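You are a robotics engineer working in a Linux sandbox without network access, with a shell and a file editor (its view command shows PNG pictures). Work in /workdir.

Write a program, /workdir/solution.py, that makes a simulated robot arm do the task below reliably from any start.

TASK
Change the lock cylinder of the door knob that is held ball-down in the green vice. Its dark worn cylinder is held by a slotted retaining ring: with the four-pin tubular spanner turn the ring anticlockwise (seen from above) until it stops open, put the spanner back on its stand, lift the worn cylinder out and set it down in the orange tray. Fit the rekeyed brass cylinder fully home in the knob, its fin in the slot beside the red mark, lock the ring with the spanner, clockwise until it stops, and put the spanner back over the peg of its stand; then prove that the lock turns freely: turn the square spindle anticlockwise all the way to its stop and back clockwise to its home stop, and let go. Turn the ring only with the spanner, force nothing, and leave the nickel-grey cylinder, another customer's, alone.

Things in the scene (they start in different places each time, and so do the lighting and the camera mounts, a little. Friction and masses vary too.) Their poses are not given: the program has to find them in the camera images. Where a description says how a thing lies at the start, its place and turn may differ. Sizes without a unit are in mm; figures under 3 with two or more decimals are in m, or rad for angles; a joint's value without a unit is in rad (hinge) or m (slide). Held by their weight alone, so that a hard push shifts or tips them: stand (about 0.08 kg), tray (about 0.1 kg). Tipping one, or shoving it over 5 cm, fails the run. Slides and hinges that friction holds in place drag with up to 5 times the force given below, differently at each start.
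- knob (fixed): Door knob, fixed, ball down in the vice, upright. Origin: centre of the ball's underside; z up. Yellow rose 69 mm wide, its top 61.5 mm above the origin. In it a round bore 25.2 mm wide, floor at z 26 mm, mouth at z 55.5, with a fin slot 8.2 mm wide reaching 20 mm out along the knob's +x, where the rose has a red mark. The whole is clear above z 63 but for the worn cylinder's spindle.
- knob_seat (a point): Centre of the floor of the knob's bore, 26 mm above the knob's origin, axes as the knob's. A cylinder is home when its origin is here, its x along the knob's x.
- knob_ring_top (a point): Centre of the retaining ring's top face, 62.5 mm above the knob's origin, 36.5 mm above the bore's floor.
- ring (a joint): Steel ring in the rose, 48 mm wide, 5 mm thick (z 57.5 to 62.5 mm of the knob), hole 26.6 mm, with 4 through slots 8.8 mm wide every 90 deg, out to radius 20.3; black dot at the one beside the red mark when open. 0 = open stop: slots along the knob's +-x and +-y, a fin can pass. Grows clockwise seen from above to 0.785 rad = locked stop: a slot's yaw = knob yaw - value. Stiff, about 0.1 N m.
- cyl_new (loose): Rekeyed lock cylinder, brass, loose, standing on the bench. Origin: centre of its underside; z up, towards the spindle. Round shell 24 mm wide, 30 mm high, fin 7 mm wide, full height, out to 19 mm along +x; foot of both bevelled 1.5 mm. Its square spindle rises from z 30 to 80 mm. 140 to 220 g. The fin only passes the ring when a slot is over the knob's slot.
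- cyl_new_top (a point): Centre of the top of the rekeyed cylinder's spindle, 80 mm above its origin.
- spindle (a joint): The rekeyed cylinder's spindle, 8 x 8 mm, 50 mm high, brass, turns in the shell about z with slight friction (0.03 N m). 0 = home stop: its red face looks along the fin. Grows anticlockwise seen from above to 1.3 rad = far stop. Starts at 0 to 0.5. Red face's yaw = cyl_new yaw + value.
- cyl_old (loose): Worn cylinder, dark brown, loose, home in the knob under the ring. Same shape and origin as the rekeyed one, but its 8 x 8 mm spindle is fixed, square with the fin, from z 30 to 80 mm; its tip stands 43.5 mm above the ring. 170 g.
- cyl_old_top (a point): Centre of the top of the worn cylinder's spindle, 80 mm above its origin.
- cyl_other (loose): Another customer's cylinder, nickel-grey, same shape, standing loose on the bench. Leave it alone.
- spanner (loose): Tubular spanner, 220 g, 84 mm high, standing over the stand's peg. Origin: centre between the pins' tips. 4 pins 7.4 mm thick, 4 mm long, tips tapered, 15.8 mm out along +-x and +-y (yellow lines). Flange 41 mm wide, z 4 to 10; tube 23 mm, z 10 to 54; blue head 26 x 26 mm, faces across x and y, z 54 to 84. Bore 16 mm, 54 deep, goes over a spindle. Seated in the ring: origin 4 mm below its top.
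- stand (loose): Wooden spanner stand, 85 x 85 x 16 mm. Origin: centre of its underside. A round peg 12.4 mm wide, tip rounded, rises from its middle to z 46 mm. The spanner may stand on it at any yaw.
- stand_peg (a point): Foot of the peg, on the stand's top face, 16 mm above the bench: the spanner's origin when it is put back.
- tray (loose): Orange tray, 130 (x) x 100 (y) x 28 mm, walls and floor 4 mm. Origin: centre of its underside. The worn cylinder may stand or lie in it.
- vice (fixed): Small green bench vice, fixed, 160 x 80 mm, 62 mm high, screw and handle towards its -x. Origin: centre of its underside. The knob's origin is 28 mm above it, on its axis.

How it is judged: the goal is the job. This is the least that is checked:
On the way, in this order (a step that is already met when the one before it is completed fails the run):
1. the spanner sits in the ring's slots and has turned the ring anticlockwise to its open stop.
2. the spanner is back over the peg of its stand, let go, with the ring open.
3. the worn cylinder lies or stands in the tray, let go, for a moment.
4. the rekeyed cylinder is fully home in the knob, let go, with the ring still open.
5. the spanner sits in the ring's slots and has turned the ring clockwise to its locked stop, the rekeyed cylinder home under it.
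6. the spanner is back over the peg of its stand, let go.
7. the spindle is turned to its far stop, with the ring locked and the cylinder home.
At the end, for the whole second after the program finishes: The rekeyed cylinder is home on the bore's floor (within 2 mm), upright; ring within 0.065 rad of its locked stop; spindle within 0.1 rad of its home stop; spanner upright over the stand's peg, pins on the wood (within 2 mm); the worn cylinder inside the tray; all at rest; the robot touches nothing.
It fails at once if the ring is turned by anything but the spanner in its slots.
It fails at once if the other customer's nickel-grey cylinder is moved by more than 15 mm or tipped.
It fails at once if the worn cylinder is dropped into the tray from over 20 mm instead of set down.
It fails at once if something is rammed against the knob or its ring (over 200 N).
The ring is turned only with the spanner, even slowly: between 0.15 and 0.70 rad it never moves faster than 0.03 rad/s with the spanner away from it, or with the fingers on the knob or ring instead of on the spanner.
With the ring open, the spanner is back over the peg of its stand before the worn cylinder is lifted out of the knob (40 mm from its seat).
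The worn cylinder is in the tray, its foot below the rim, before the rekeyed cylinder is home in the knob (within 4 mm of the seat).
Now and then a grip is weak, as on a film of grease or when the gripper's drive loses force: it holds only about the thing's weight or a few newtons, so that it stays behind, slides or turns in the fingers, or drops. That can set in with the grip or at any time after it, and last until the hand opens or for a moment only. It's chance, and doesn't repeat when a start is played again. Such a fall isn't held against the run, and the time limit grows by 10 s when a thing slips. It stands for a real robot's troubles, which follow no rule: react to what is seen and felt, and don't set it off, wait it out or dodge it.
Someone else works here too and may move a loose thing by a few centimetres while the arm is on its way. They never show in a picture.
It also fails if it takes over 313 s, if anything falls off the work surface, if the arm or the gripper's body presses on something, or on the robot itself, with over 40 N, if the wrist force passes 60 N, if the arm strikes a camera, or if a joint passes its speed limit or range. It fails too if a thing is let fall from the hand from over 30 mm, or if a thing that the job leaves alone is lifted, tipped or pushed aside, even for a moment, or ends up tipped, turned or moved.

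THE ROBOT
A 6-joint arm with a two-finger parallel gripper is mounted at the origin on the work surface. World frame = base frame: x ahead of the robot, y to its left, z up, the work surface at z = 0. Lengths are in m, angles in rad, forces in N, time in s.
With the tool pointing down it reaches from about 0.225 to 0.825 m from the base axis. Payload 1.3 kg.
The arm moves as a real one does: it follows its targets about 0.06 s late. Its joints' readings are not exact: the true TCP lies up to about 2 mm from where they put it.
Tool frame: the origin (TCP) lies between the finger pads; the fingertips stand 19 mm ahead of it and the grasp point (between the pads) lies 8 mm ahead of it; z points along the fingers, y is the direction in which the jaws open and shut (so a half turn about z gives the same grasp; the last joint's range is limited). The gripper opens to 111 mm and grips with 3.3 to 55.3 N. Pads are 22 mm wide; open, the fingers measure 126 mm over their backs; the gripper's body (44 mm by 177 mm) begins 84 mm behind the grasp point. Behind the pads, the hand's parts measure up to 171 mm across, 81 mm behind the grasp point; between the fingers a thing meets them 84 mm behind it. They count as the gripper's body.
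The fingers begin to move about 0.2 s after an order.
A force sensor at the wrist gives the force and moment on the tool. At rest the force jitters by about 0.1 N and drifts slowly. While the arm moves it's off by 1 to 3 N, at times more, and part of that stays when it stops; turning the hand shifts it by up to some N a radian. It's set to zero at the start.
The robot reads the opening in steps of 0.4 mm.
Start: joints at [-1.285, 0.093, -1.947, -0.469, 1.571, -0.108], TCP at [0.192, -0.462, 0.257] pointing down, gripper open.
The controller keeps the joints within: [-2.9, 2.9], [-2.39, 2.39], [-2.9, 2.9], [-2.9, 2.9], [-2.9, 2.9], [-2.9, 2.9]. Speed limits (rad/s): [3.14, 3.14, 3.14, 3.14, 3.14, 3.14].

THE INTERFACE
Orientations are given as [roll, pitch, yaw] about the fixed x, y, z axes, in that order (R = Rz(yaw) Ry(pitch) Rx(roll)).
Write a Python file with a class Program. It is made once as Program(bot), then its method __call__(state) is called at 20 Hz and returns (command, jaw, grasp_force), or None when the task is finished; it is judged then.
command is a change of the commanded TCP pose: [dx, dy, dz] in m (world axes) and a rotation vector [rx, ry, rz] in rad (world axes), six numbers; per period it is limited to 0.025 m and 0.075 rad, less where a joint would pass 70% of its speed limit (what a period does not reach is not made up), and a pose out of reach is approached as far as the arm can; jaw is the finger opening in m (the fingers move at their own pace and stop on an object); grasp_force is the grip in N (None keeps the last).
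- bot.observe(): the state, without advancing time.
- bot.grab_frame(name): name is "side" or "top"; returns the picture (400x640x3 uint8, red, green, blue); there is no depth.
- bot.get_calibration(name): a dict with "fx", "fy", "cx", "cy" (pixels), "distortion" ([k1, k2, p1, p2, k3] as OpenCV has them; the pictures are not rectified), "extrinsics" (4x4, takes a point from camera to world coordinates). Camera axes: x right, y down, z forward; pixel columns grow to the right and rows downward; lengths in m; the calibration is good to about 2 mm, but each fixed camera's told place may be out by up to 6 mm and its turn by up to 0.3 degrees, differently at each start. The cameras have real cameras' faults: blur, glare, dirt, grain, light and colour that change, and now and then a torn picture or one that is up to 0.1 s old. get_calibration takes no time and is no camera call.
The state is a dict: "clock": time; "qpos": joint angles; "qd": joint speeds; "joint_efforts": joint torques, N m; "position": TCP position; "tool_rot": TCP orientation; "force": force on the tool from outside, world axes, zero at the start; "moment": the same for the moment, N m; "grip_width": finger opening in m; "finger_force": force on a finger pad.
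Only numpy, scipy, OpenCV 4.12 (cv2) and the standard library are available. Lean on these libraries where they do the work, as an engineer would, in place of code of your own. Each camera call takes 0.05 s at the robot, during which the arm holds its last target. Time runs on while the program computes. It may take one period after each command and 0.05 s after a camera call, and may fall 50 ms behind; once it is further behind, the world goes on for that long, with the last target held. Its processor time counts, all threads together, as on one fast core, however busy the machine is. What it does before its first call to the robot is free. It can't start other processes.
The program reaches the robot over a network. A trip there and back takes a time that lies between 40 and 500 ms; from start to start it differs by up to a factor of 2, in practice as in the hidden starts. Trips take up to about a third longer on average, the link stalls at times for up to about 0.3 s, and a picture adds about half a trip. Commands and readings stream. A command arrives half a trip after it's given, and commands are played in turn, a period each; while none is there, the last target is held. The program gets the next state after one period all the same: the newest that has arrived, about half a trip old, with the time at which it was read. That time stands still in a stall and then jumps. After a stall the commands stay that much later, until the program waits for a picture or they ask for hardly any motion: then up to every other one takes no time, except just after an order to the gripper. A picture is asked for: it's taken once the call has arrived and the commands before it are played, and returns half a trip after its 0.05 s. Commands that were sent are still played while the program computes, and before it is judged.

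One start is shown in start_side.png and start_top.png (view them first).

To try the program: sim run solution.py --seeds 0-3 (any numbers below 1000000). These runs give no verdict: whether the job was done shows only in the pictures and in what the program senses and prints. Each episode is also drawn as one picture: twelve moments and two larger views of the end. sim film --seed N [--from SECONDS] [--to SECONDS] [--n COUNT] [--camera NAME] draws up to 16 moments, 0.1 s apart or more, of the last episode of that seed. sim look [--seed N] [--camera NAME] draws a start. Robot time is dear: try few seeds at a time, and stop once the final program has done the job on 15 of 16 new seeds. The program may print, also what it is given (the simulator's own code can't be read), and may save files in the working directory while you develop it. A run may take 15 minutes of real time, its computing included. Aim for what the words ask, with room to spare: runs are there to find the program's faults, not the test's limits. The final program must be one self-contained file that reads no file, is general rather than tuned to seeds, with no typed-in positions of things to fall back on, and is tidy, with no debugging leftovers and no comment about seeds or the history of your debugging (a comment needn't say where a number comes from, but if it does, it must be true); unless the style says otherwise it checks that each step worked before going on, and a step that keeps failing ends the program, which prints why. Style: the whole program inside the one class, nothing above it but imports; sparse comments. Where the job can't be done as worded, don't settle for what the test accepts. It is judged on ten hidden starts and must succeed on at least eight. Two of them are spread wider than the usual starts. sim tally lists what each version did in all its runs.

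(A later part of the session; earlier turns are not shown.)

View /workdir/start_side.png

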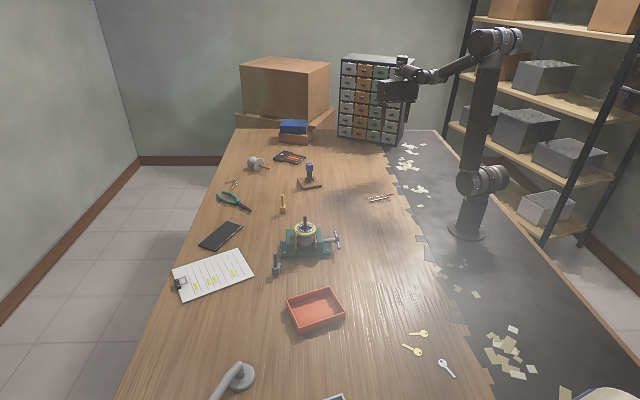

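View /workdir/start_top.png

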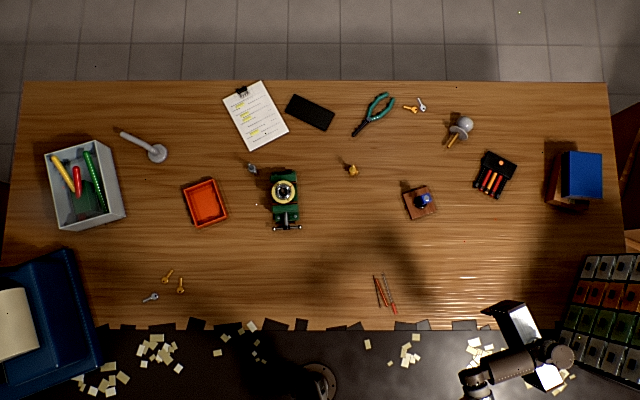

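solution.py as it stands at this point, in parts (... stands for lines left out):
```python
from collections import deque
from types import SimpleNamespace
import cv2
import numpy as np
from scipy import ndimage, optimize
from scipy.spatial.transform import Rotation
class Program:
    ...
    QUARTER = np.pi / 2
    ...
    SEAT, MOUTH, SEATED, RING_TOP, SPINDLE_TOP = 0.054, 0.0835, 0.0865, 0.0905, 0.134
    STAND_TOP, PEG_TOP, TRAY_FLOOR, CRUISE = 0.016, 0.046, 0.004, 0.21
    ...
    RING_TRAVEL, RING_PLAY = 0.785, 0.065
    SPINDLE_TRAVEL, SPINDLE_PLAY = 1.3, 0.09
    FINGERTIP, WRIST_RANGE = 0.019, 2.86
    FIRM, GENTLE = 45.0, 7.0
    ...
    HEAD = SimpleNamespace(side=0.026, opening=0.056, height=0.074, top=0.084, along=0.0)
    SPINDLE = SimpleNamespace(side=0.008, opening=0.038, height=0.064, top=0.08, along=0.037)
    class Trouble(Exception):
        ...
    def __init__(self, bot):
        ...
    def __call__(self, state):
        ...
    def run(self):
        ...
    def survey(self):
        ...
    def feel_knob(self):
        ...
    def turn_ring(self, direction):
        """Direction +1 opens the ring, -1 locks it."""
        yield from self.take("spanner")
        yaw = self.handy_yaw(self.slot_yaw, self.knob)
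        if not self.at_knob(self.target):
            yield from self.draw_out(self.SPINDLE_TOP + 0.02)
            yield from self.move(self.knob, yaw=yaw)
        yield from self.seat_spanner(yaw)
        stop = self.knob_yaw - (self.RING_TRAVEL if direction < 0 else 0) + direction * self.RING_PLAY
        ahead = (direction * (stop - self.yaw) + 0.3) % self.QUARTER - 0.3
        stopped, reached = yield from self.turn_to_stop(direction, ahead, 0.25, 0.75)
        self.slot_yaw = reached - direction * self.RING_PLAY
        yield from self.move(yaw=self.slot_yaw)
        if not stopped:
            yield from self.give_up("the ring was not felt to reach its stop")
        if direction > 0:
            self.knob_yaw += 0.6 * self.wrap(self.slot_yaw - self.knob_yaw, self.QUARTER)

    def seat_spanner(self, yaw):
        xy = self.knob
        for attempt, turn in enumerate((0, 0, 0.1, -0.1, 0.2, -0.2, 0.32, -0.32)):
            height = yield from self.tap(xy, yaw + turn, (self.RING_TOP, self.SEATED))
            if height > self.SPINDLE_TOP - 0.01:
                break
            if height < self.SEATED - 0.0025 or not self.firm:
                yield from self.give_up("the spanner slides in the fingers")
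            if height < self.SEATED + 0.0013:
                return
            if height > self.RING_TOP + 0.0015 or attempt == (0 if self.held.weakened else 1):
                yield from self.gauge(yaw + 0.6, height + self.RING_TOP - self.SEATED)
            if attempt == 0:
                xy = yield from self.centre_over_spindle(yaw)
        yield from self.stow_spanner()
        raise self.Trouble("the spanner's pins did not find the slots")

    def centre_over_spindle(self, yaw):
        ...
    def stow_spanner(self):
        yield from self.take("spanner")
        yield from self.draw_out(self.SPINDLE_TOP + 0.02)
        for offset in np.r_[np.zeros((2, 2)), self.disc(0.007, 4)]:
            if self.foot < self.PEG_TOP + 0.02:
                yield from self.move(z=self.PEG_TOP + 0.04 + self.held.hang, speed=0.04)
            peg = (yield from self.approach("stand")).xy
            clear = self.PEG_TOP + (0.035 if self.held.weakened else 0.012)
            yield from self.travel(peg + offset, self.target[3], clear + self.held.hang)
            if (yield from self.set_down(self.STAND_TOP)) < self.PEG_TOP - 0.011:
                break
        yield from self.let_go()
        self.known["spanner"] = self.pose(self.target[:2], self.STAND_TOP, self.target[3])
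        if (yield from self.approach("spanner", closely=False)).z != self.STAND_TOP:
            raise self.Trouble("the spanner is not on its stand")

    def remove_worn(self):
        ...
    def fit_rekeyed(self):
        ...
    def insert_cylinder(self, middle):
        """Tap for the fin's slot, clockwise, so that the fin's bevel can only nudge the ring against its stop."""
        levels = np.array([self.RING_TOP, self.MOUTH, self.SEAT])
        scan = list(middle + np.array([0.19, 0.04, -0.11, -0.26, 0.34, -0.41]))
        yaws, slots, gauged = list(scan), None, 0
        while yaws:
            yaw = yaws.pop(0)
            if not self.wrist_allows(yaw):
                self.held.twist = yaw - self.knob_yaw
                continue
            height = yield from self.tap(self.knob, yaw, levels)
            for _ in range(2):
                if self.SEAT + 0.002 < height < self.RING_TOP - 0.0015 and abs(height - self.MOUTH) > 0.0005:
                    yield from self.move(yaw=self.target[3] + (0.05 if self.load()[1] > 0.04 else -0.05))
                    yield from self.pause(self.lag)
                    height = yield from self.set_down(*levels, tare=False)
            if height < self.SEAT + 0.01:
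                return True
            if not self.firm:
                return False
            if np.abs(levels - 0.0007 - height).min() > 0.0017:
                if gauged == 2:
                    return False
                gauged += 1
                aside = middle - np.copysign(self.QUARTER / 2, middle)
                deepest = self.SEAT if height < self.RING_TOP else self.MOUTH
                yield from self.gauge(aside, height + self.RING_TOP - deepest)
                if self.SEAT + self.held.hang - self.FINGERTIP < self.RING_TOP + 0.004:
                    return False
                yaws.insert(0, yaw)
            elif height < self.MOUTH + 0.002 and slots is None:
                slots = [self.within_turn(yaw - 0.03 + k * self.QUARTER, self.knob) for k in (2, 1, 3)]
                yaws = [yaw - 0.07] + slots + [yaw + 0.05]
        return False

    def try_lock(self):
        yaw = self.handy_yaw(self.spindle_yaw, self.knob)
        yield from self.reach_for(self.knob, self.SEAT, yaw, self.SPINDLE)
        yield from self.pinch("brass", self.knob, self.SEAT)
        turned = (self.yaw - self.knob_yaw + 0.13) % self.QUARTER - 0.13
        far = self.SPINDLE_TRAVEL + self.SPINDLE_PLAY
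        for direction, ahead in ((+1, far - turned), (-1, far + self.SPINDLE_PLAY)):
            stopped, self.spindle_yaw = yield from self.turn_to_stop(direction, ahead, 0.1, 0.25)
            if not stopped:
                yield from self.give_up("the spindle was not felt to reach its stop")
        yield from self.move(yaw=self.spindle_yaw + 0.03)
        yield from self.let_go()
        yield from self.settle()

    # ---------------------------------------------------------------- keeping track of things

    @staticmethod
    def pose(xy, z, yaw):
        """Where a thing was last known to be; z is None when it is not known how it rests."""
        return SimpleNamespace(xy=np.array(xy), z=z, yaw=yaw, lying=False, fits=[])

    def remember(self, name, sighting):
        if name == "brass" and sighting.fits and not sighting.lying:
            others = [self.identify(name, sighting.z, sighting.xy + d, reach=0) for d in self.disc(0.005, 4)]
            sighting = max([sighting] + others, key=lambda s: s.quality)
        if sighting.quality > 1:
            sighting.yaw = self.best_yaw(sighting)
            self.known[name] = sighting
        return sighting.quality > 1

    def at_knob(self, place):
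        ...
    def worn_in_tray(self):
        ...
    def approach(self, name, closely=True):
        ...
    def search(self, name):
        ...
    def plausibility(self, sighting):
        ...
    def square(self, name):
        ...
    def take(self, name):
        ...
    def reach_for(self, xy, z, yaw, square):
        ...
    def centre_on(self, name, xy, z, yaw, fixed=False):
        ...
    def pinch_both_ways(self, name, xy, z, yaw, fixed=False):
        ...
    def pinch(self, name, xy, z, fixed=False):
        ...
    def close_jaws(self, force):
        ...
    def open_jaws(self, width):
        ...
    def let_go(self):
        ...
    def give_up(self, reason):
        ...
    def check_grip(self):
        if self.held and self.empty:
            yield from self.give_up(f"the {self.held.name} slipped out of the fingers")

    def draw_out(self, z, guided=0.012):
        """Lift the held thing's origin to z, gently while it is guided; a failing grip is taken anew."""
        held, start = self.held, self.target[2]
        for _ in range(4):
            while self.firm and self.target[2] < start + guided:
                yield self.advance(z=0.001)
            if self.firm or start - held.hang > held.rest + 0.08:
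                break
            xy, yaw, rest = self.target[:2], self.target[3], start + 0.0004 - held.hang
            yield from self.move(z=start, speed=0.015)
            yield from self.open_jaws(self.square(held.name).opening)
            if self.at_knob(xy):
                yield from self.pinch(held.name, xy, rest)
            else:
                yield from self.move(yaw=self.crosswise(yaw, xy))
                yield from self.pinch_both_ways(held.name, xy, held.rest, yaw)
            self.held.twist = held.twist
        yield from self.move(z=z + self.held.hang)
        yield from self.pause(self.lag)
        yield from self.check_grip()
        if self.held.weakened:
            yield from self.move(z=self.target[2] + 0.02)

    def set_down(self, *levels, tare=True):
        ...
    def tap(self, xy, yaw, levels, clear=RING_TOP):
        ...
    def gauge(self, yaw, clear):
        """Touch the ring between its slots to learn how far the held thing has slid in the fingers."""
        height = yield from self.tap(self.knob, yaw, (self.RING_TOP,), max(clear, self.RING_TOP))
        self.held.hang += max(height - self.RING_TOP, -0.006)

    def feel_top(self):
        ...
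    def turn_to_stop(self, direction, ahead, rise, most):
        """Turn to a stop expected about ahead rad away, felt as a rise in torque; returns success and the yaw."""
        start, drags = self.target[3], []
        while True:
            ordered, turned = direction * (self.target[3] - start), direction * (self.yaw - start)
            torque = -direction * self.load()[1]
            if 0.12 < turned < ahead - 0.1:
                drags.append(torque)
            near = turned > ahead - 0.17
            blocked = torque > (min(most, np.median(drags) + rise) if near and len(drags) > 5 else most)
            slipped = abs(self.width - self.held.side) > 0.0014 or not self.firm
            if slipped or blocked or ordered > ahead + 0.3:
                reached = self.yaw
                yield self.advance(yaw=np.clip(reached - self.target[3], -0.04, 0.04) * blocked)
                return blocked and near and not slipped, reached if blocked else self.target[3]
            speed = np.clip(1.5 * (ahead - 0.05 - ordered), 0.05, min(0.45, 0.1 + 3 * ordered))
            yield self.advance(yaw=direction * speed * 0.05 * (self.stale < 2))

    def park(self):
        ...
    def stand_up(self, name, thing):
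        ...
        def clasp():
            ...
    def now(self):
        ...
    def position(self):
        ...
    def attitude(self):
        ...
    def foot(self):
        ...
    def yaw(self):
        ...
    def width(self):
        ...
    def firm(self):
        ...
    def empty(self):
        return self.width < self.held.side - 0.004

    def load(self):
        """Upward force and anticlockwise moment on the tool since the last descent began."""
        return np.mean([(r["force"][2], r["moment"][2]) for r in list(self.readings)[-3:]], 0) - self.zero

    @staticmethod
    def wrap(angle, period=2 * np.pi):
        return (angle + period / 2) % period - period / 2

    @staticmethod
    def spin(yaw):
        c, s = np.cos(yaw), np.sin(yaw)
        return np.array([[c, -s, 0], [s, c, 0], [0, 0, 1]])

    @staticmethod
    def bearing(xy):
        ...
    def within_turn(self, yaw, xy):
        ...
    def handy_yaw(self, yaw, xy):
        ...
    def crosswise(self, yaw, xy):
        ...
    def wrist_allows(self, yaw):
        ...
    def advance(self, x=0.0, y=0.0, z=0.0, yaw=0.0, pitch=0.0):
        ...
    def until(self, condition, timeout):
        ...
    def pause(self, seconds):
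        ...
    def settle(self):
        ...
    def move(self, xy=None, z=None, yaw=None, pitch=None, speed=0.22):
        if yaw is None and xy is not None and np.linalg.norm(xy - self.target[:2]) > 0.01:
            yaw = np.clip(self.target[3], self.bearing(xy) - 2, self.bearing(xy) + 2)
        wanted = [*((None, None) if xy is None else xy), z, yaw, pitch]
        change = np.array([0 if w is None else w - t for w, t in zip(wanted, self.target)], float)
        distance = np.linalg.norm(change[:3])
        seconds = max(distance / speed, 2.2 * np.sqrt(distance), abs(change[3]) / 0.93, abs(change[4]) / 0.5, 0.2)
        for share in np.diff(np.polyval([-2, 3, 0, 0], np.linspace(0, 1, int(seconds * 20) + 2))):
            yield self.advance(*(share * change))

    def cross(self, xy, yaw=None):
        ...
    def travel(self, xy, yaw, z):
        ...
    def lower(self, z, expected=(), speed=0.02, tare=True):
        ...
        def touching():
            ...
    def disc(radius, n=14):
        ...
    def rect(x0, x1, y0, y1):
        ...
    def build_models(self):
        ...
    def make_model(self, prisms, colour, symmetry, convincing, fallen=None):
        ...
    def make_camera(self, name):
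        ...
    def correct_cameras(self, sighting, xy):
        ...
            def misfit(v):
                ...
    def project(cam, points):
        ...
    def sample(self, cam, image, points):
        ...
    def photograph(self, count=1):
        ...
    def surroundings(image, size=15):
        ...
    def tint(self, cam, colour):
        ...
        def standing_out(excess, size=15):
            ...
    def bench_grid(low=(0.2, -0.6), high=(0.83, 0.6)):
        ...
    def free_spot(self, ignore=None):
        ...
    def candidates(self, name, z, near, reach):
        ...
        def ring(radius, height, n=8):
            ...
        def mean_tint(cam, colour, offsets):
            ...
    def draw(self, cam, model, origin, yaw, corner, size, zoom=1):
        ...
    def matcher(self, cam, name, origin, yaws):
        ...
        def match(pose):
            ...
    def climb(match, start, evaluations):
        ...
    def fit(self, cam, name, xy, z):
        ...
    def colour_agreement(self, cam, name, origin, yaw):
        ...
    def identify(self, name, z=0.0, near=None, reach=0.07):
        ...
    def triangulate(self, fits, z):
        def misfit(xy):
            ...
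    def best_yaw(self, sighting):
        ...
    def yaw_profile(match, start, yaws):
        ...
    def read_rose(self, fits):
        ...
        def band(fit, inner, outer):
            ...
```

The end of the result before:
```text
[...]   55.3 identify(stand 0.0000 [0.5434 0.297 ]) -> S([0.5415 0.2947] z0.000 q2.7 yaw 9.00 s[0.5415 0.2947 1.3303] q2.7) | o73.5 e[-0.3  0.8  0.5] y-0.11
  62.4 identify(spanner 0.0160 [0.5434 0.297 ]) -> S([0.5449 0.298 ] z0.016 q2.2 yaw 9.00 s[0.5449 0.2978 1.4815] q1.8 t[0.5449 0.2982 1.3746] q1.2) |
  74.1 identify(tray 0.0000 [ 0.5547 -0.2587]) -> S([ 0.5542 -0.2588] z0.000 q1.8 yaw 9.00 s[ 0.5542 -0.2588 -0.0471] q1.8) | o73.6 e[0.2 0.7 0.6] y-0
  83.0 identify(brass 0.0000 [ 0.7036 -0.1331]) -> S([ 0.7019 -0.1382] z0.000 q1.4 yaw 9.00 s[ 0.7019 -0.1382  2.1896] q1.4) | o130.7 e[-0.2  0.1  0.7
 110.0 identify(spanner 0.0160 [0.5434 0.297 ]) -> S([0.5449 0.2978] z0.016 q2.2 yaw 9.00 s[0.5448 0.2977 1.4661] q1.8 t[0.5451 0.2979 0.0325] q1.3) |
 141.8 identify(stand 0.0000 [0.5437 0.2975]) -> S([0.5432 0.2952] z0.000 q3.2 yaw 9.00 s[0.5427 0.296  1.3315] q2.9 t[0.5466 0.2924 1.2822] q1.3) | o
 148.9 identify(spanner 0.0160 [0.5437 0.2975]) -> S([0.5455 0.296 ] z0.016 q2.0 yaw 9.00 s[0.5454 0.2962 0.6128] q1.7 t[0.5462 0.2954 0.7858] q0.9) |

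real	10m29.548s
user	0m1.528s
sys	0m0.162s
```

```bash
cd /workdir; python3 - <<'E'
import re
s=open('solution.py').read()
def R(a,b):
    global s
    assert s.count(a)==1,(a,s.count(a)); s=s.replace(a,b)
R('''        yield from self.pause(self.lag)
        return min(touch, self.position[2])
''','''        yield from self.pause(self.lag)
        if self.load()[0] < 2.5 and z + 0.004 < self.position[2] < touch - 0.0012:
            return (yield from self.lower(z, expected, speed, tare=False))  # only grazed a bevel
        return min(touch, self.position[2])
''')
R('''        xy = self.knob
        for attempt, turn in enumerate((0, 0, 0.1, -0.1, 0.2, -0.2, 0.32, -0.32)):
''','''        xy, turns = self.knob, [0, 0, 0.1, -0.1, 0.2, -0.2, 0.32, -0.32]
        for attempt in range(len(turns)):
            turn = turns.pop(0)
''')
R('''                yield from self.gauge(yaw + 0.6, height + self.RING_TOP - self.SEATED)
''','''                if (yield from self.gauge(yaw + 0.6, height + self.RING_TOP - self.SEATED)) > 0.001:
                    turns.insert(0, turn)
''')
R('''        self.held.hang += max(height - self.RING_TOP, -0.006)
''','''        slid = max(height - self.RING_TOP, -0.006)
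        self.held.hang += slid
        return slid
''')
R("[0.19, 0.04, -0.11, -0.26, 0.34, -0.41]","[0.22, 0.07, -0.08, -0.23, 0.37, -0.38]")
R("ahead, 0.1, 0.25)","ahead, 0.1, 0.28)")
R("> 0.0014 or not self.firm","> 0.0014")
R('''        yield from self.take("spanner")
        yaw = self.handy_yaw(self.slot_yaw, self.knob)
''','''        yield from self.take("spanner")
        if abs(self.held.rest - self.SEATED) < 0.0015:
            self.slot_yaw = self.yaw
        yaw = self.handy_yaw(self.slot_yaw, self.knob)
''')
s=s.replace("{name}","{self.called(name)}").replace("{self.held.name}","{self.called(self.held.name)}")
R('''    def remember(self''','''    @staticmethod
    def called(name):
        return name + " cylinder" if name in ("worn", "brass") else name

    def remember(self''')
open('solution.py','w').write(s)
E
awk 'length>120' solution.py; wc -l solution.py; sed -n 95,470p solution.py; time sim run solution.py --seeds 100-103
```

```text
1086 solution.py
            cam.first = cam.image
        seen = self.knob_sighting = self.identify("knob")
        if seen.quality < 1:
            raise self.Trouble("the knob is not to be seen")
        self.knob = seen.xy
        self.knob_yaw, self.slot_yaw = self.read_rose(seen.fits)

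    def feel_knob(self):
        yaw = self.handy_yaw(self.knob_yaw, self.knob)
        self.knob = yield from self.centre_on("worn", self.knob, self.SEAT, yaw, fixed=True)
        self.knob_yaw += self.wrap(self.yaw - self.knob_yaw, self.QUARTER)
        self.correct_cameras(self.knob_sighting, self.knob)
        yield from self.let_go()
        self.known["worn"] = self.pose(self.knob, self.SEAT, self.knob_yaw)
        for name, z in (("spanner", self.STAND_TOP), ("brass", 0.0), ("tray", 0.0)):
            self.remember(name, self.identify(name, z))

    def turn_ring(self, direction):
        """Direction +1 opens the ring, -1 locks it."""
        yield from self.take("spanner")
        if abs(self.held.rest - self.SEATED) < 0.0015:
            self.slot_yaw = self.yaw
        yaw = self.handy_yaw(self.slot_yaw, self.knob)
        if not self.at_knob(self.target):
            yield from self.draw_out(self.SPINDLE_TOP + 0.02)
            yield from self.move(self.knob, yaw=yaw)
        yield from self.seat_spanner(yaw)
        stop = self.knob_yaw - (self.RING_TRAVEL if direction < 0 else 0) + direction * self.RING_PLAY
        ahead = (direction * (stop - self.yaw) + 0.3) % self.QUARTER - 0.3
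        stopped, reached = yield from self.turn_to_stop(direction, ahead, 0.25, 0.75)
        self.slot_yaw = reached - direction * self.RING_PLAY
        yield from self.move(yaw=self.slot_yaw)
        if not stopped:
            yield from self.give_up("the ring was not felt to reach its stop")
        if direction > 0:
            self.knob_yaw += 0.6 * self.wrap(self.slot_yaw - self.knob_yaw, self.QUARTER)

    def seat_spanner(self, yaw):
        xy, turns = self.knob, [0, 0, 0.1, -0.1, 0.2, -0.2, 0.32, -0.32]
        for attempt in range(len(turns)):
            turn = turns.pop(0)
            height = yield from self.tap(xy, yaw + turn, (self.RING_TOP, self.SEATED))
            if height > self.SPINDLE_TOP - 0.01:
                break
            if height < self.SEATED - 0.0025 or not self.firm:
                yield from self.give_up("the spanner slides in the fingers")
            if height < self.SEATED + 0.0013:
                return
            if height > self.RING_TOP + 0.0015 or attempt == (0 if self.held.weakened else 1):
                if (yield from self.gauge(yaw + 0.6, height + self.RING_TOP - self.SEATED)) > 0.001:
                    turns.insert(0, turn)
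            if attempt == 0:
                xy = yield from self.centre_over_spindle(yaw)
        yield from self.stow_spanner()
        raise self.Trouble("the spanner's pins did not find the slots")

    def centre_over_spindle(self, yaw):
        """Lean the spanner's bore on the spindle from four sides; returns the middle."""
        yield from self.travel(self.knob, yaw, self.RING_TOP + 0.011 + self.held.hang)
        leaning = []
        for way in self.disc(0.006, 4):
            yield from self.move(self.knob + way, speed=0.02)
            yield from self.pause(self.lag + 0.3)
            leaning.append(self.position + self.attitude[:, 2] * (self.held.hang - 0.015))
        return np.array([leaning[0][0] + leaning[2][0], leaning[1][1] + leaning[3][1]]) / 2

    def stow_spanner(self):
        yield from self.take("spanner")
        yield from self.draw_out(self.SPINDLE_TOP + 0.02)
        for offset in np.r_[np.zeros((2, 2)), self.disc(0.007, 4)]:
            if self.foot < self.PEG_TOP + 0.02:
                yield from self.move(z=self.PEG_TOP + 0.04 + self.held.hang, speed=0.04)
            peg = (yield from self.approach("stand")).xy
            clear = self.PEG_TOP + (0.035 if self.held.weakened else 0.012)
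            yield from self.travel(peg + offset, self.target[3], clear + self.held.hang)
            if (yield from self.set_down(self.STAND_TOP)) < self.PEG_TOP - 0.011:
                break
        yield from self.let_go()
        self.known["spanner"] = self.pose(self.target[:2], self.STAND_TOP, self.target[3])
        if (yield from self.approach("spanner", closely=False)).z != self.STAND_TOP:
            raise self.Trouble("the spanner is not on its stand")

    def remove_worn(self):
        if not self.held and (yield from self.worn_in_tray()):
            return
        yield from self.take("worn")
        yield from self.draw_out(self.RING_TOP + 0.035, guided=0.038)
        tray = yield from self.approach("tray")
        yield from self.travel(tray.xy, self.target[3], 0.045 + self.held.hang)
        height = yield from self.set_down(self.TRAY_FLOOR)
        if height > self.TRAY_FLOOR + 0.018:
            yield from self.move(z=self.target[2] + 0.04)
            yield from self.travel((yield from self.approach("tray")).xy, self.target[3], 0.06 + self.held.hang)
            height = yield from self.set_down(self.TRAY_FLOOR)
        yield from self.let_go()
        if abs(height - self.TRAY_FLOOR) > 0.002 and not (yield from self.worn_in_tray()):
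            raise self.Trouble("the worn cylinder is not in the tray")

    def fit_rekeyed(self):
        yield from self.take("brass")
        if self.held.rest > self.SEAT + 0.002 or not self.at_knob(self.target):
            yield from self.draw_out(self.RING_TOP + 0.035)
            yaw = self.within_turn(self.knob_yaw + self.held.twist, self.knob)
            yield from self.move(self.knob, yaw=np.clip(yaw, -2.3, 2.3))
            if not (yield from self.insert_cylinder(yaw)):
                yield from self.park()
                raise self.Trouble("the cylinder did not go in")
        self.spindle_yaw = self.yaw
        home = self.firm and abs(self.foot - self.SEAT) < 0.0013
        yield from self.let_go()
        if not home and abs((yield from self.feel_top()) - self.SPINDLE_TOP) > 0.002:
            raise self.Trouble("the cylinder is not home")

    def insert_cylinder(self, middle):
        """Tap for the fin's slot, clockwise, so that the fin's bevel can only nudge the ring against its stop."""
        levels = np.array([self.RING_TOP, self.MOUTH, self.SEAT])
        scan = list(middle + np.array([0.22, 0.07, -0.08, -0.23, 0.37, -0.38]))
        yaws, slots, gauged = list(scan), None, 0
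        while yaws:
            yaw = yaws.pop(0)
            if not self.wrist_allows(yaw):
                self.held.twist = yaw - self.knob_yaw
                continue
            height = yield from self.tap(self.knob, yaw, levels)
            for _ in range(2):
                if self.SEAT + 0.002 < height < self.RING_TOP - 0.0015 and abs(height - self.MOUTH) > 0.0005:
                    yield from self.move(yaw=self.target[3] + (0.05 if self.load()[1] > 0.04 else -0.05))
                    yield from self.pause(self.lag)
                    height = yield from self.set_down(*levels, tare=False)
            if height < self.SEAT + 0.01:
                return True
            if not self.firm:
                return False
            if np.abs(levels - 0.0007 - height).min() > 0.0017:
                if gauged == 2:
                    return False
                gauged += 1
                aside = middle - np.copysign(self.QUARTER / 2, middle)
                deepest = self.SEAT if height < self.RING_TOP else self.MOUTH
                yield from self.gauge(aside, height + self.RING_TOP - deepest)
                if self.SEAT + self.held.hang - self.FINGERTIP < self.RING_TOP + 0.004:
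                    return False
                yaws.insert(0, yaw)
            elif height < self.MOUTH + 0.002 and slots is None:
                slots = [self.within_turn(yaw - 0.03 + k * self.QUARTER, self.knob) for k in (2, 1, 3)]
                yaws = [yaw - 0.07] + slots + [yaw + 0.05]
        return False

    def try_lock(self):
        yaw = self.handy_yaw(self.spindle_yaw, self.knob)
        yield from self.reach_for(self.knob, self.SEAT, yaw, self.SPINDLE)
        yield from self.pinch("brass", self.knob, self.SEAT)
        turned = (self.yaw - self.knob_yaw + 0.13) % self.QUARTER - 0.13
        far = self.SPINDLE_TRAVEL + self.SPINDLE_PLAY
        for direction, ahead in ((+1, far - turned), (-1, far + self.SPINDLE_PLAY)):
            stopped, self.spindle_yaw = yield from self.turn_to_stop(direction, ahead, 0.1, 0.28)
            if not stopped:
                yield from self.give_up("the spindle was not felt to reach its stop")
        yield from self.move(yaw=self.spindle_yaw + 0.03)
        yield from self.let_go()
        yield from self.settle()

    # ---------------------------------------------------------------- keeping track of things

    @staticmethod
    def pose(xy, z, yaw):
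        """Where a thing was last known to be; z is None when it is not known how it rests."""
        return SimpleNamespace(xy=np.array(xy), z=z, yaw=yaw, lying=False, fits=[])

    @staticmethod
    def called(name):
        return name + " cylinder" if name in ("worn", "brass") else name

    def remember(self, name, sighting):
        if name == "brass" and sighting.fits and not sighting.lying:
            others = [self.identify(name, sighting.z, sighting.xy + d, reach=0) for d in self.disc(0.005, 4)]
            sighting = max([sighting] + others, key=lambda s: s.quality)
        if sighting.quality > 1:
            sighting.yaw = self.best_yaw(sighting)
            self.known[name] = sighting
        return sighting.quality > 1

    def at_knob(self, place):
        return np.linalg.norm(place[:2] - self.knob) < 0.012

    def worn_in_tray(self):
        xy = (yield from self.approach("worn", closely=False)).xy
        tray = self.known.get("tray")
        return bool(tray) and np.all(np.abs((xy - tray.xy) @ self.spin(tray.yaw)[:2, :2]) < (0.058, 0.043))

    def approach(self, name, closely=True):
        """Hover over a thing, make sure that it is still there, and return its pose."""
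        thing = self.known.get(name)
        if thing and thing.z is None and self.at_knob(thing.xy):
            z = (yield from self.feel_top()) - self.square(name).top
            thing.z = z if z > (self.SEATED if name == "spanner" else self.SEAT) - 0.004 else None
        for _ in range(3):
            placed = thing and thing.z is not None
            if placed:
                if thing.lying or self.at_knob(thing.xy):
                    return thing
                if thing.fits:
                    thing.xy = self.triangulate(thing.fits, thing.z)
                yield from self.cross(thing.xy)
                if closely:
                    above = self.PEG_TOP + self.held.hang if self.held else thing.z + 0.084 + self.FINGERTIP
                    yield from self.move(z=above + (0.04 if self.held and self.held.weakened else 0.027))
                self.photograph()
                yield from self.pause(0.1)
                yield from self.check_grip()
                seen = self.identify(name, thing.z, thing.xy, reach=0)
                same_view = [old for old in thing.fits if any(old.cam is new.cam for new in seen.fits)]
                expected = self.triangulate(same_view, thing.z) if same_view else thing.xy
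                if seen.quality > 0.7 and np.linalg.norm(seen.xy - expected) < 0.009:
                    return thing
            yield from self.search(name)
            if placed and thing.z == self.known[name].z and np.linalg.norm(self.known[name].xy - thing.xy) < 0.008:
                thing = self.known[name] = thing if name == "stand" else self.known[name]
                yield from self.move(thing.xy)
                return thing
            thing = self.known[name]
        raise self.Trouble(f"the {self.called(name)} is not where it was seen")

    def search(self, name):
        """Swing the arm out of the way and look: first around the last known place, then everywhere."""
        heights = (0.0, self.STAND_TOP, self.RING_TOP - 0.002) if name == "spanner" else (0.0,)
        last = self.known.get(name)
        lost = last and last.z is None
        reach = 0.2 if lost else 0.08
        for bearing, near in ((max(self.bearing(self.target) - 0.7, -1.3), last and last.xy), (-1.25, None)):
            yield from self.cross(0.45 * self.spin(bearing)[:2, 0])
            self.photograph(2)
            sightings = [self.identify(name, z, near, reach) for z in heights]
            if "lying " + name in self.models and (lost or max(s.quality for s in sightings) < 1):
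                sightings.append(self.identify("lying " + name, 0.0, near, reach))
            if self.remember(name, max(sightings, key=self.plausibility)):
                self.known[name].model.trust *= 0.75  # until a grip bears it out
                return
        raise self.Trouble(f"the {self.called(name)} is not to be seen")

    def plausibility(self, sighting):
        """One camera alone cannot tell height from distance: prefer things that rest on their supports."""
        quality = sighting.quality * sighting.model.trust
        if sighting.lying and [f.cam.name for f in sighting.fits] == ["side"]:
            return 0.7 * quality
        if sighting.z > self.SEAT:
            return 1.1 * quality * self.at_knob(sighting.xy)
        if sighting.z == self.STAND_TOP and "stand" in self.known:
            return quality * (1.1 if np.linalg.norm(sighting.xy - self.known["stand"].xy) < 0.06 else 0.9)
        return quality * (1.1 if sighting.z else 1)

    # ---------------------------------------------------------------- handling

    def square(self, name):
        return self.HEAD if name == "spanner" else self.SPINDLE

    def take(self, name):
        """Get a thing centred and upright in the hand, from wherever it is."""
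        if self.held:
            return
        thing = yield from self.approach(name)
        if thing.lying:
            yield from self.stand_up(name, thing)
            thing = yield from self.approach(name)
            if thing.lying:
                raise self.Trouble(f"the {self.called(name)} fell over again")
        # The rekeyed cylinder's spindle is 0 to 0.5 rad ahead of its fin.
        twists = np.arange(4) * self.QUARTER + (0.25 if name == "brass" else 0)
        strain = np.abs(self.wrap(thing.yaw + twists - self.bearing(thing.xy)))
        if name == "brass":
            strain = np.abs(self.wrap(self.knob_yaw + twists - self.bearing(self.knob))) + 9 * (strain > 2.3)
        twist = twists[strain.argmin()]
        yaw = self.within_turn(thing.yaw + twist, thing.xy)
        if abs(thing.z - self.SEAT) < 0.004:
            yield from self.reach_for(self.knob, self.SEAT, yaw, self.SPINDLE)
            yield from self.pinch(name, self.knob, self.SEAT)
        else:
            xy = yield from self.centre_on(name, thing.xy, thing.z, yaw)
            if thing.z == self.STAND_TOP:
                self.correct_cameras(thing, xy)
                self.known["stand"] = self.pose(xy, 0.0, 0.0)
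        self.held.twist = twist
        self.models[name].trust = self.models["lying " + name].trust = 1.0

    def reach_for(self, xy, z, yaw, square):
        self.jaw = square.opening
        yield from self.travel(xy, yaw, z + square.top + self.FINGERTIP + 0.008)
        if (yield from self.lower(z + square.height)):
            yield from self.give_up("the fingers met something on the way down")

    def centre_on(self, name, xy, z, yaw, fixed=False):
        yield from self.reach_for(xy, z, self.crosswise(yaw, xy), self.square(name))
        return (yield from self.pinch_both_ways(name, xy, z, yaw, fixed))

    def pinch_both_ways(self, name, xy, z, yaw, fixed=False):
        """Centres a square in the hand; begins crosswise and ends holding it at about yaw."""
        turn = yaw - self.target[3]
        xy = yield from self.pinch(name, xy, z, fixed)
        yield from self.open_jaws(self.square(name).opening)
        yield from self.move(xy, yaw=self.target[3] + turn)
        yield from self.pause(0.2)
        return (yield from self.pinch(name, xy, z, fixed))

    def pinch(self, name, xy, z, fixed=False):
        """Grip until the pads lie flat and the wrist is not bent aside; returns the corrected xy."""
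        square = self.square(name)
        way, last_skew, shift = 1, np.inf, np.inf
        for attempt in range(7):
            force = self.GENTLE if fixed and abs(shift) > 0.003 else self.FIRM
            yield from self.close_jaws(force)
            if not square.side - 0.002 < self.width < square.opening - 0.004:
                break
            rot = self.attitude
            body = self.position + rot[:, 2] * (square.height - 0.015)
            shift = (body[:2] - xy) @ rot[:2, 1]
            centred = abs(shift) < 0.0015
            play = 0.0006 * np.sign(shift) if fixed and not centred else 0
            xy = xy + rot[:2, 1] * (shift + play)
            turn = 0
            if force == self.FIRM and self.firm and centred:
                if self.width < square.side + (0.0005 if attempt < 2 + fixed else 0.0011):
                    self.held = SimpleNamespace(name=name, side=square.side, hang=self.position[2] - z, rest=z,
                                                twist=0.0, last_xy=xy, weakened=False)
                    yield from self.move(xy)
                    return xy
                skew = np.arcsin(min(self.width / square.side / np.sqrt(2), 1)) - np.pi / 4
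                way, last_skew = (-way if skew > last_skew - 0.02 else way), skew
                turn = way * skew if self.wrist_allows(self.target[3] + way * skew) else 0
            yield from self.open_jaws(self.width + 0.012)
            yield from self.move(xy, yaw=self.target[3] + turn)
        if not fixed:
            self.known[name] = self.pose(xy, None, self.target[3])
        yield from self.give_up(f"the fingers did not get a square grip on the {self.called(name)}")

    def close_jaws(self, force):
        self.jaw, self.grip_force = 0.0, force
        yield from self.pause(self.lag + 0.3)
        yield from self.until(lambda: np.ptp([r["grip_width"] for r in self.readings]) < 1e-4
                              and (self.firm or self.width < 0.002), 1.0)

    def open_jaws(self, width):
        self.jaw, self.held = width, None
        yield from self.until(lambda: self.width > width - 0.004, 2.0)

    def let_go(self):
        """Open well clear, since a wrist that has pressed springs aside and down, and rise."""
        if self.held:
            self.known[self.held.name] = self.pose(self.held.last_xy, None, self.target[3] - self.held.twist)
        if self.jaw == 0:
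            self.jaw = min(0.1, self.width + (0.05 if self.at_knob(self.target) else 0.034))
            for rise in (0, 0, 0, 0.001, 0.002, 0.002):
                yield self.advance(z=rise)
            yield from self.open_jaws(self.jaw)
        yield from self.move(z=max(self.CRUISE, self.target[2]))
        if abs(self.target[4]) > 0.01:
            yield from self.move(pitch=0.0)

    def give_up(self, reason):
        yield from self.let_go()
        raise self.Trouble(reason)

    def check_grip(self):
        if self.held and self.empty:
            yield from self.give_up(f"the {self.called(self.held.name)} slipped out of the fingers")

    def draw_out(self, z, guided=0.012):
        """Lift the held thing's origin to z, gently while it is guided; a failing grip is taken anew."""
        held, start = self.held, self.target[2]
        for _ in range(4):
            while self.firm and self.target[2] < start + guided:
                yield self.advance(z=0.001)
            if self.firm or start - held.hang > held.rest + 0.08:
                break
            xy, yaw, rest = self.target[:2], self.target[3], start + 0.0004 - held.hang
            yield from self.move(z=start, speed=0.015)
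            yield from self.open_jaws(self.square(held.name).opening)
seed 100: ran (195.95 s, 1.97 s of it while the program computed)
  peaks (forces smoothed over 0.04 s; joint_speed as a share of its limit): {'wrist_N': 11.28, 'joint_speed': 0.52}
  printed:
    Cylinder changed and lock proved after 194 s.
seed 101: ran (188.81 s, 2.24 s of it while the program computed)
  peaks (forces smoothed over 0.04 s; joint_speed as a share of its limit): {'wrist_N': 17.92, 'joint_speed': 0.69}
  printed:
    Cylinder changed and lock proved after 187 s.
seed 102: ran (211.41 s, 3.47 s of it while the program computed)
  peaks (forces smoothed over 0.04 s; joint_speed as a share of its limit): {'wrist_N': 16.68, 'joint_speed': 0.56}; upsets: ['tray was moved 26 mm at 77.0 s']
  printed:
    Cylinder changed and lock proved after 210 s.
seed 103: ran (202.27 s, 4.12 s of it while the program computed)
  peaks (forces smoothed over 0.04 s; joint_speed as a share of its limit): {'wrist_N': 11.31, 'joint_speed': 0.59}; upsets: ['tray was moved 18 mm at 7.6 s']
  printed:
    Cylinder changed and lock proved after 201 s.
seed 100 drawn, picture: /workdir/pics/film_45_100.png
seed 101 drawn, picture: /workdir/pics/film_45_101.png
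seed 102 drawn, picture: /workdir/pics/film_45_102.png
seed 103 drawn, picture: /workdir/pics/film_45_103.png
4 run

real	8m4.996s
user	0m0.056s
sys	0m0.004s
```

```bash
cd /workdir; python3 - <<'E'
s=open('solution.py').read()
def R(a,b):
    global s
    assert s.count(a)==1,(a,s.count(a)); s=s.replace(a,b)
R('''        seconds = max(distance / speed, 2.2 * np.sqrt(distance), abs(change[3]) / 0.93, abs(change[4]) / 0.5, 0.2)
''','''        wrist = change[3] - self.bearing(self.target + change) + self.bearing(self.target)
        seconds = max(distance / speed, 2.2 * np.sqrt(distance), abs(change[3]) / 0.93, abs(wrist) / 1.1,
                      abs(change[4]) / 0.5, 0.2)
''')
R('''            yield from self.move(z=start, speed=0.015)
            yield from self.open_jaws(self.square(held.name).opening)
''','''            yield from self.pause(self.lag)
            yield from self.lower(start, speed=0.012)
            yield from self.open_jaws(self.square(held.name).opening)
            yield from self.move(z=start, speed=0.03)
''')
R('''        scan = list(middle + np.array([0.22, 0.07, -0.08, -0.23, 0.37, -0.38]))
        yaws, slots, gauged = list(scan), None, 0
''','''        yaws = list(middle + np.array([0.22, 0.07, -0.08, -0.23, 0.37, -0.38]))
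        slots, gauged = None, 0
''')
R('''"""Tap for the fin's slot, clockwise, so that the fin's bevel can only nudge the ring against its stop."""''','''"""Tap for a slot of the ring; a fin that then stops on the bore's mouth is in the wrong one."""''')
R('''        heights = (0.0, self.STAND_TOP, self.RING_TOP - 0.002) if''','''        heights = (0.0, self.STAND_TOP, self.RING_TOP - 0.002) if''')
open('solution.py','w').write(s)
E
md5sum solution.py; for r in 104-107 108-111; do time sim run solution.py --seeds $r | sed 's/(forces smoothed[^)]*)//' | grep -v printed; done
```

```text
48431495facf8d8a47338b23fdc0a0ad  solution.py
seed 104: ran (185.99 s, 3.52 s of it while the program computed)
  peaks : {'wrist_N': 10.39, 'joint_speed': 0.51}
    Cylinder changed and lock proved after 184 s.
seed 105: ran (208.82 s, 4.14 s of it while the program computed)
  peaks : {'wrist_N': 21.27, 'joint_speed': 0.49}; upsets: ['tray was moved 29 mm at 82.7 s']
    Cylinder changed and lock proved after 207 s.
seed 106: stopped at 323.01 s: out of time (323.01 s, 3.26 s of it while the program computed)
  peaks : {'wrist_N': 10.21, 'joint_speed': 0.45}
    55 s, open the ring: the ring was not felt to reach its stop
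    128 s, open the ring: the spanner's pins did not find the slots
    190 s, open the ring: the ring was not felt to reach its stop
    262 s, open the ring: the spanner's pins did not find the slots
seed 107: ran (175.36 s, 1.84 s of it while the program computed)
  peaks : {'wrist_N': 12.28, 'joint_speed': 0.54}
    Cylinder changed and lock proved after 174 s.
seed 104 drawn, picture: /workdir/pics/film_49_104.png
seed 105 drawn, picture: /workdir/pics/film_49_105.png
seed 106 drawn, picture: /workdir/pics/film_49_106.png
seed 107 drawn, picture: /workdir/pics/film_49_107.png
4 run
seed 108: ran (189.44 s, 3.17 s of it while the program computed)
  peaks : {'wrist_N': 13.4, 'joint_speed': 0.54}; upsets: ['tray was moved 27 mm at 74.0 s']
    Cylinder changed and lock proved after 188 s.
seed 109: ran (225.36 s, 2.5 s of it while the program computed)
  peaks : {'wrist_N': 12.76, 'joint_speed': 0.53}
    Cylinder changed and lock proved after 224 s.
seed 110: ran (187.32 s, 2.63 s of it while the program computed)
  peaks : {'wrist_N': 10.97, 'joint_speed': 0.52}
    Cylinder changed and lock proved after 186 s.
seed 111: ran (202.16 s, 2.02 s of it while the program computed)
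  peaks : {'wrist_N': 21.04, 'joint_speed': 0.49}
    Cylinder changed and lock proved after 201 s.
seed 108 drawn, picture: /workdir/pics/film_53_108.png
seed 109 drawn, picture: /workdir/pics/film_53_109.png
seed 110 drawn, picture: /workdir/pics/film_53_110.png
seed 111 drawn, picture: /workdir/pics/film_53_111.png
4 run

real	13m32.431s
user	0m0.051s
sys	0m0.012s

real	8m41.951s
user	0m0.042s
sys	0m0.027s
```

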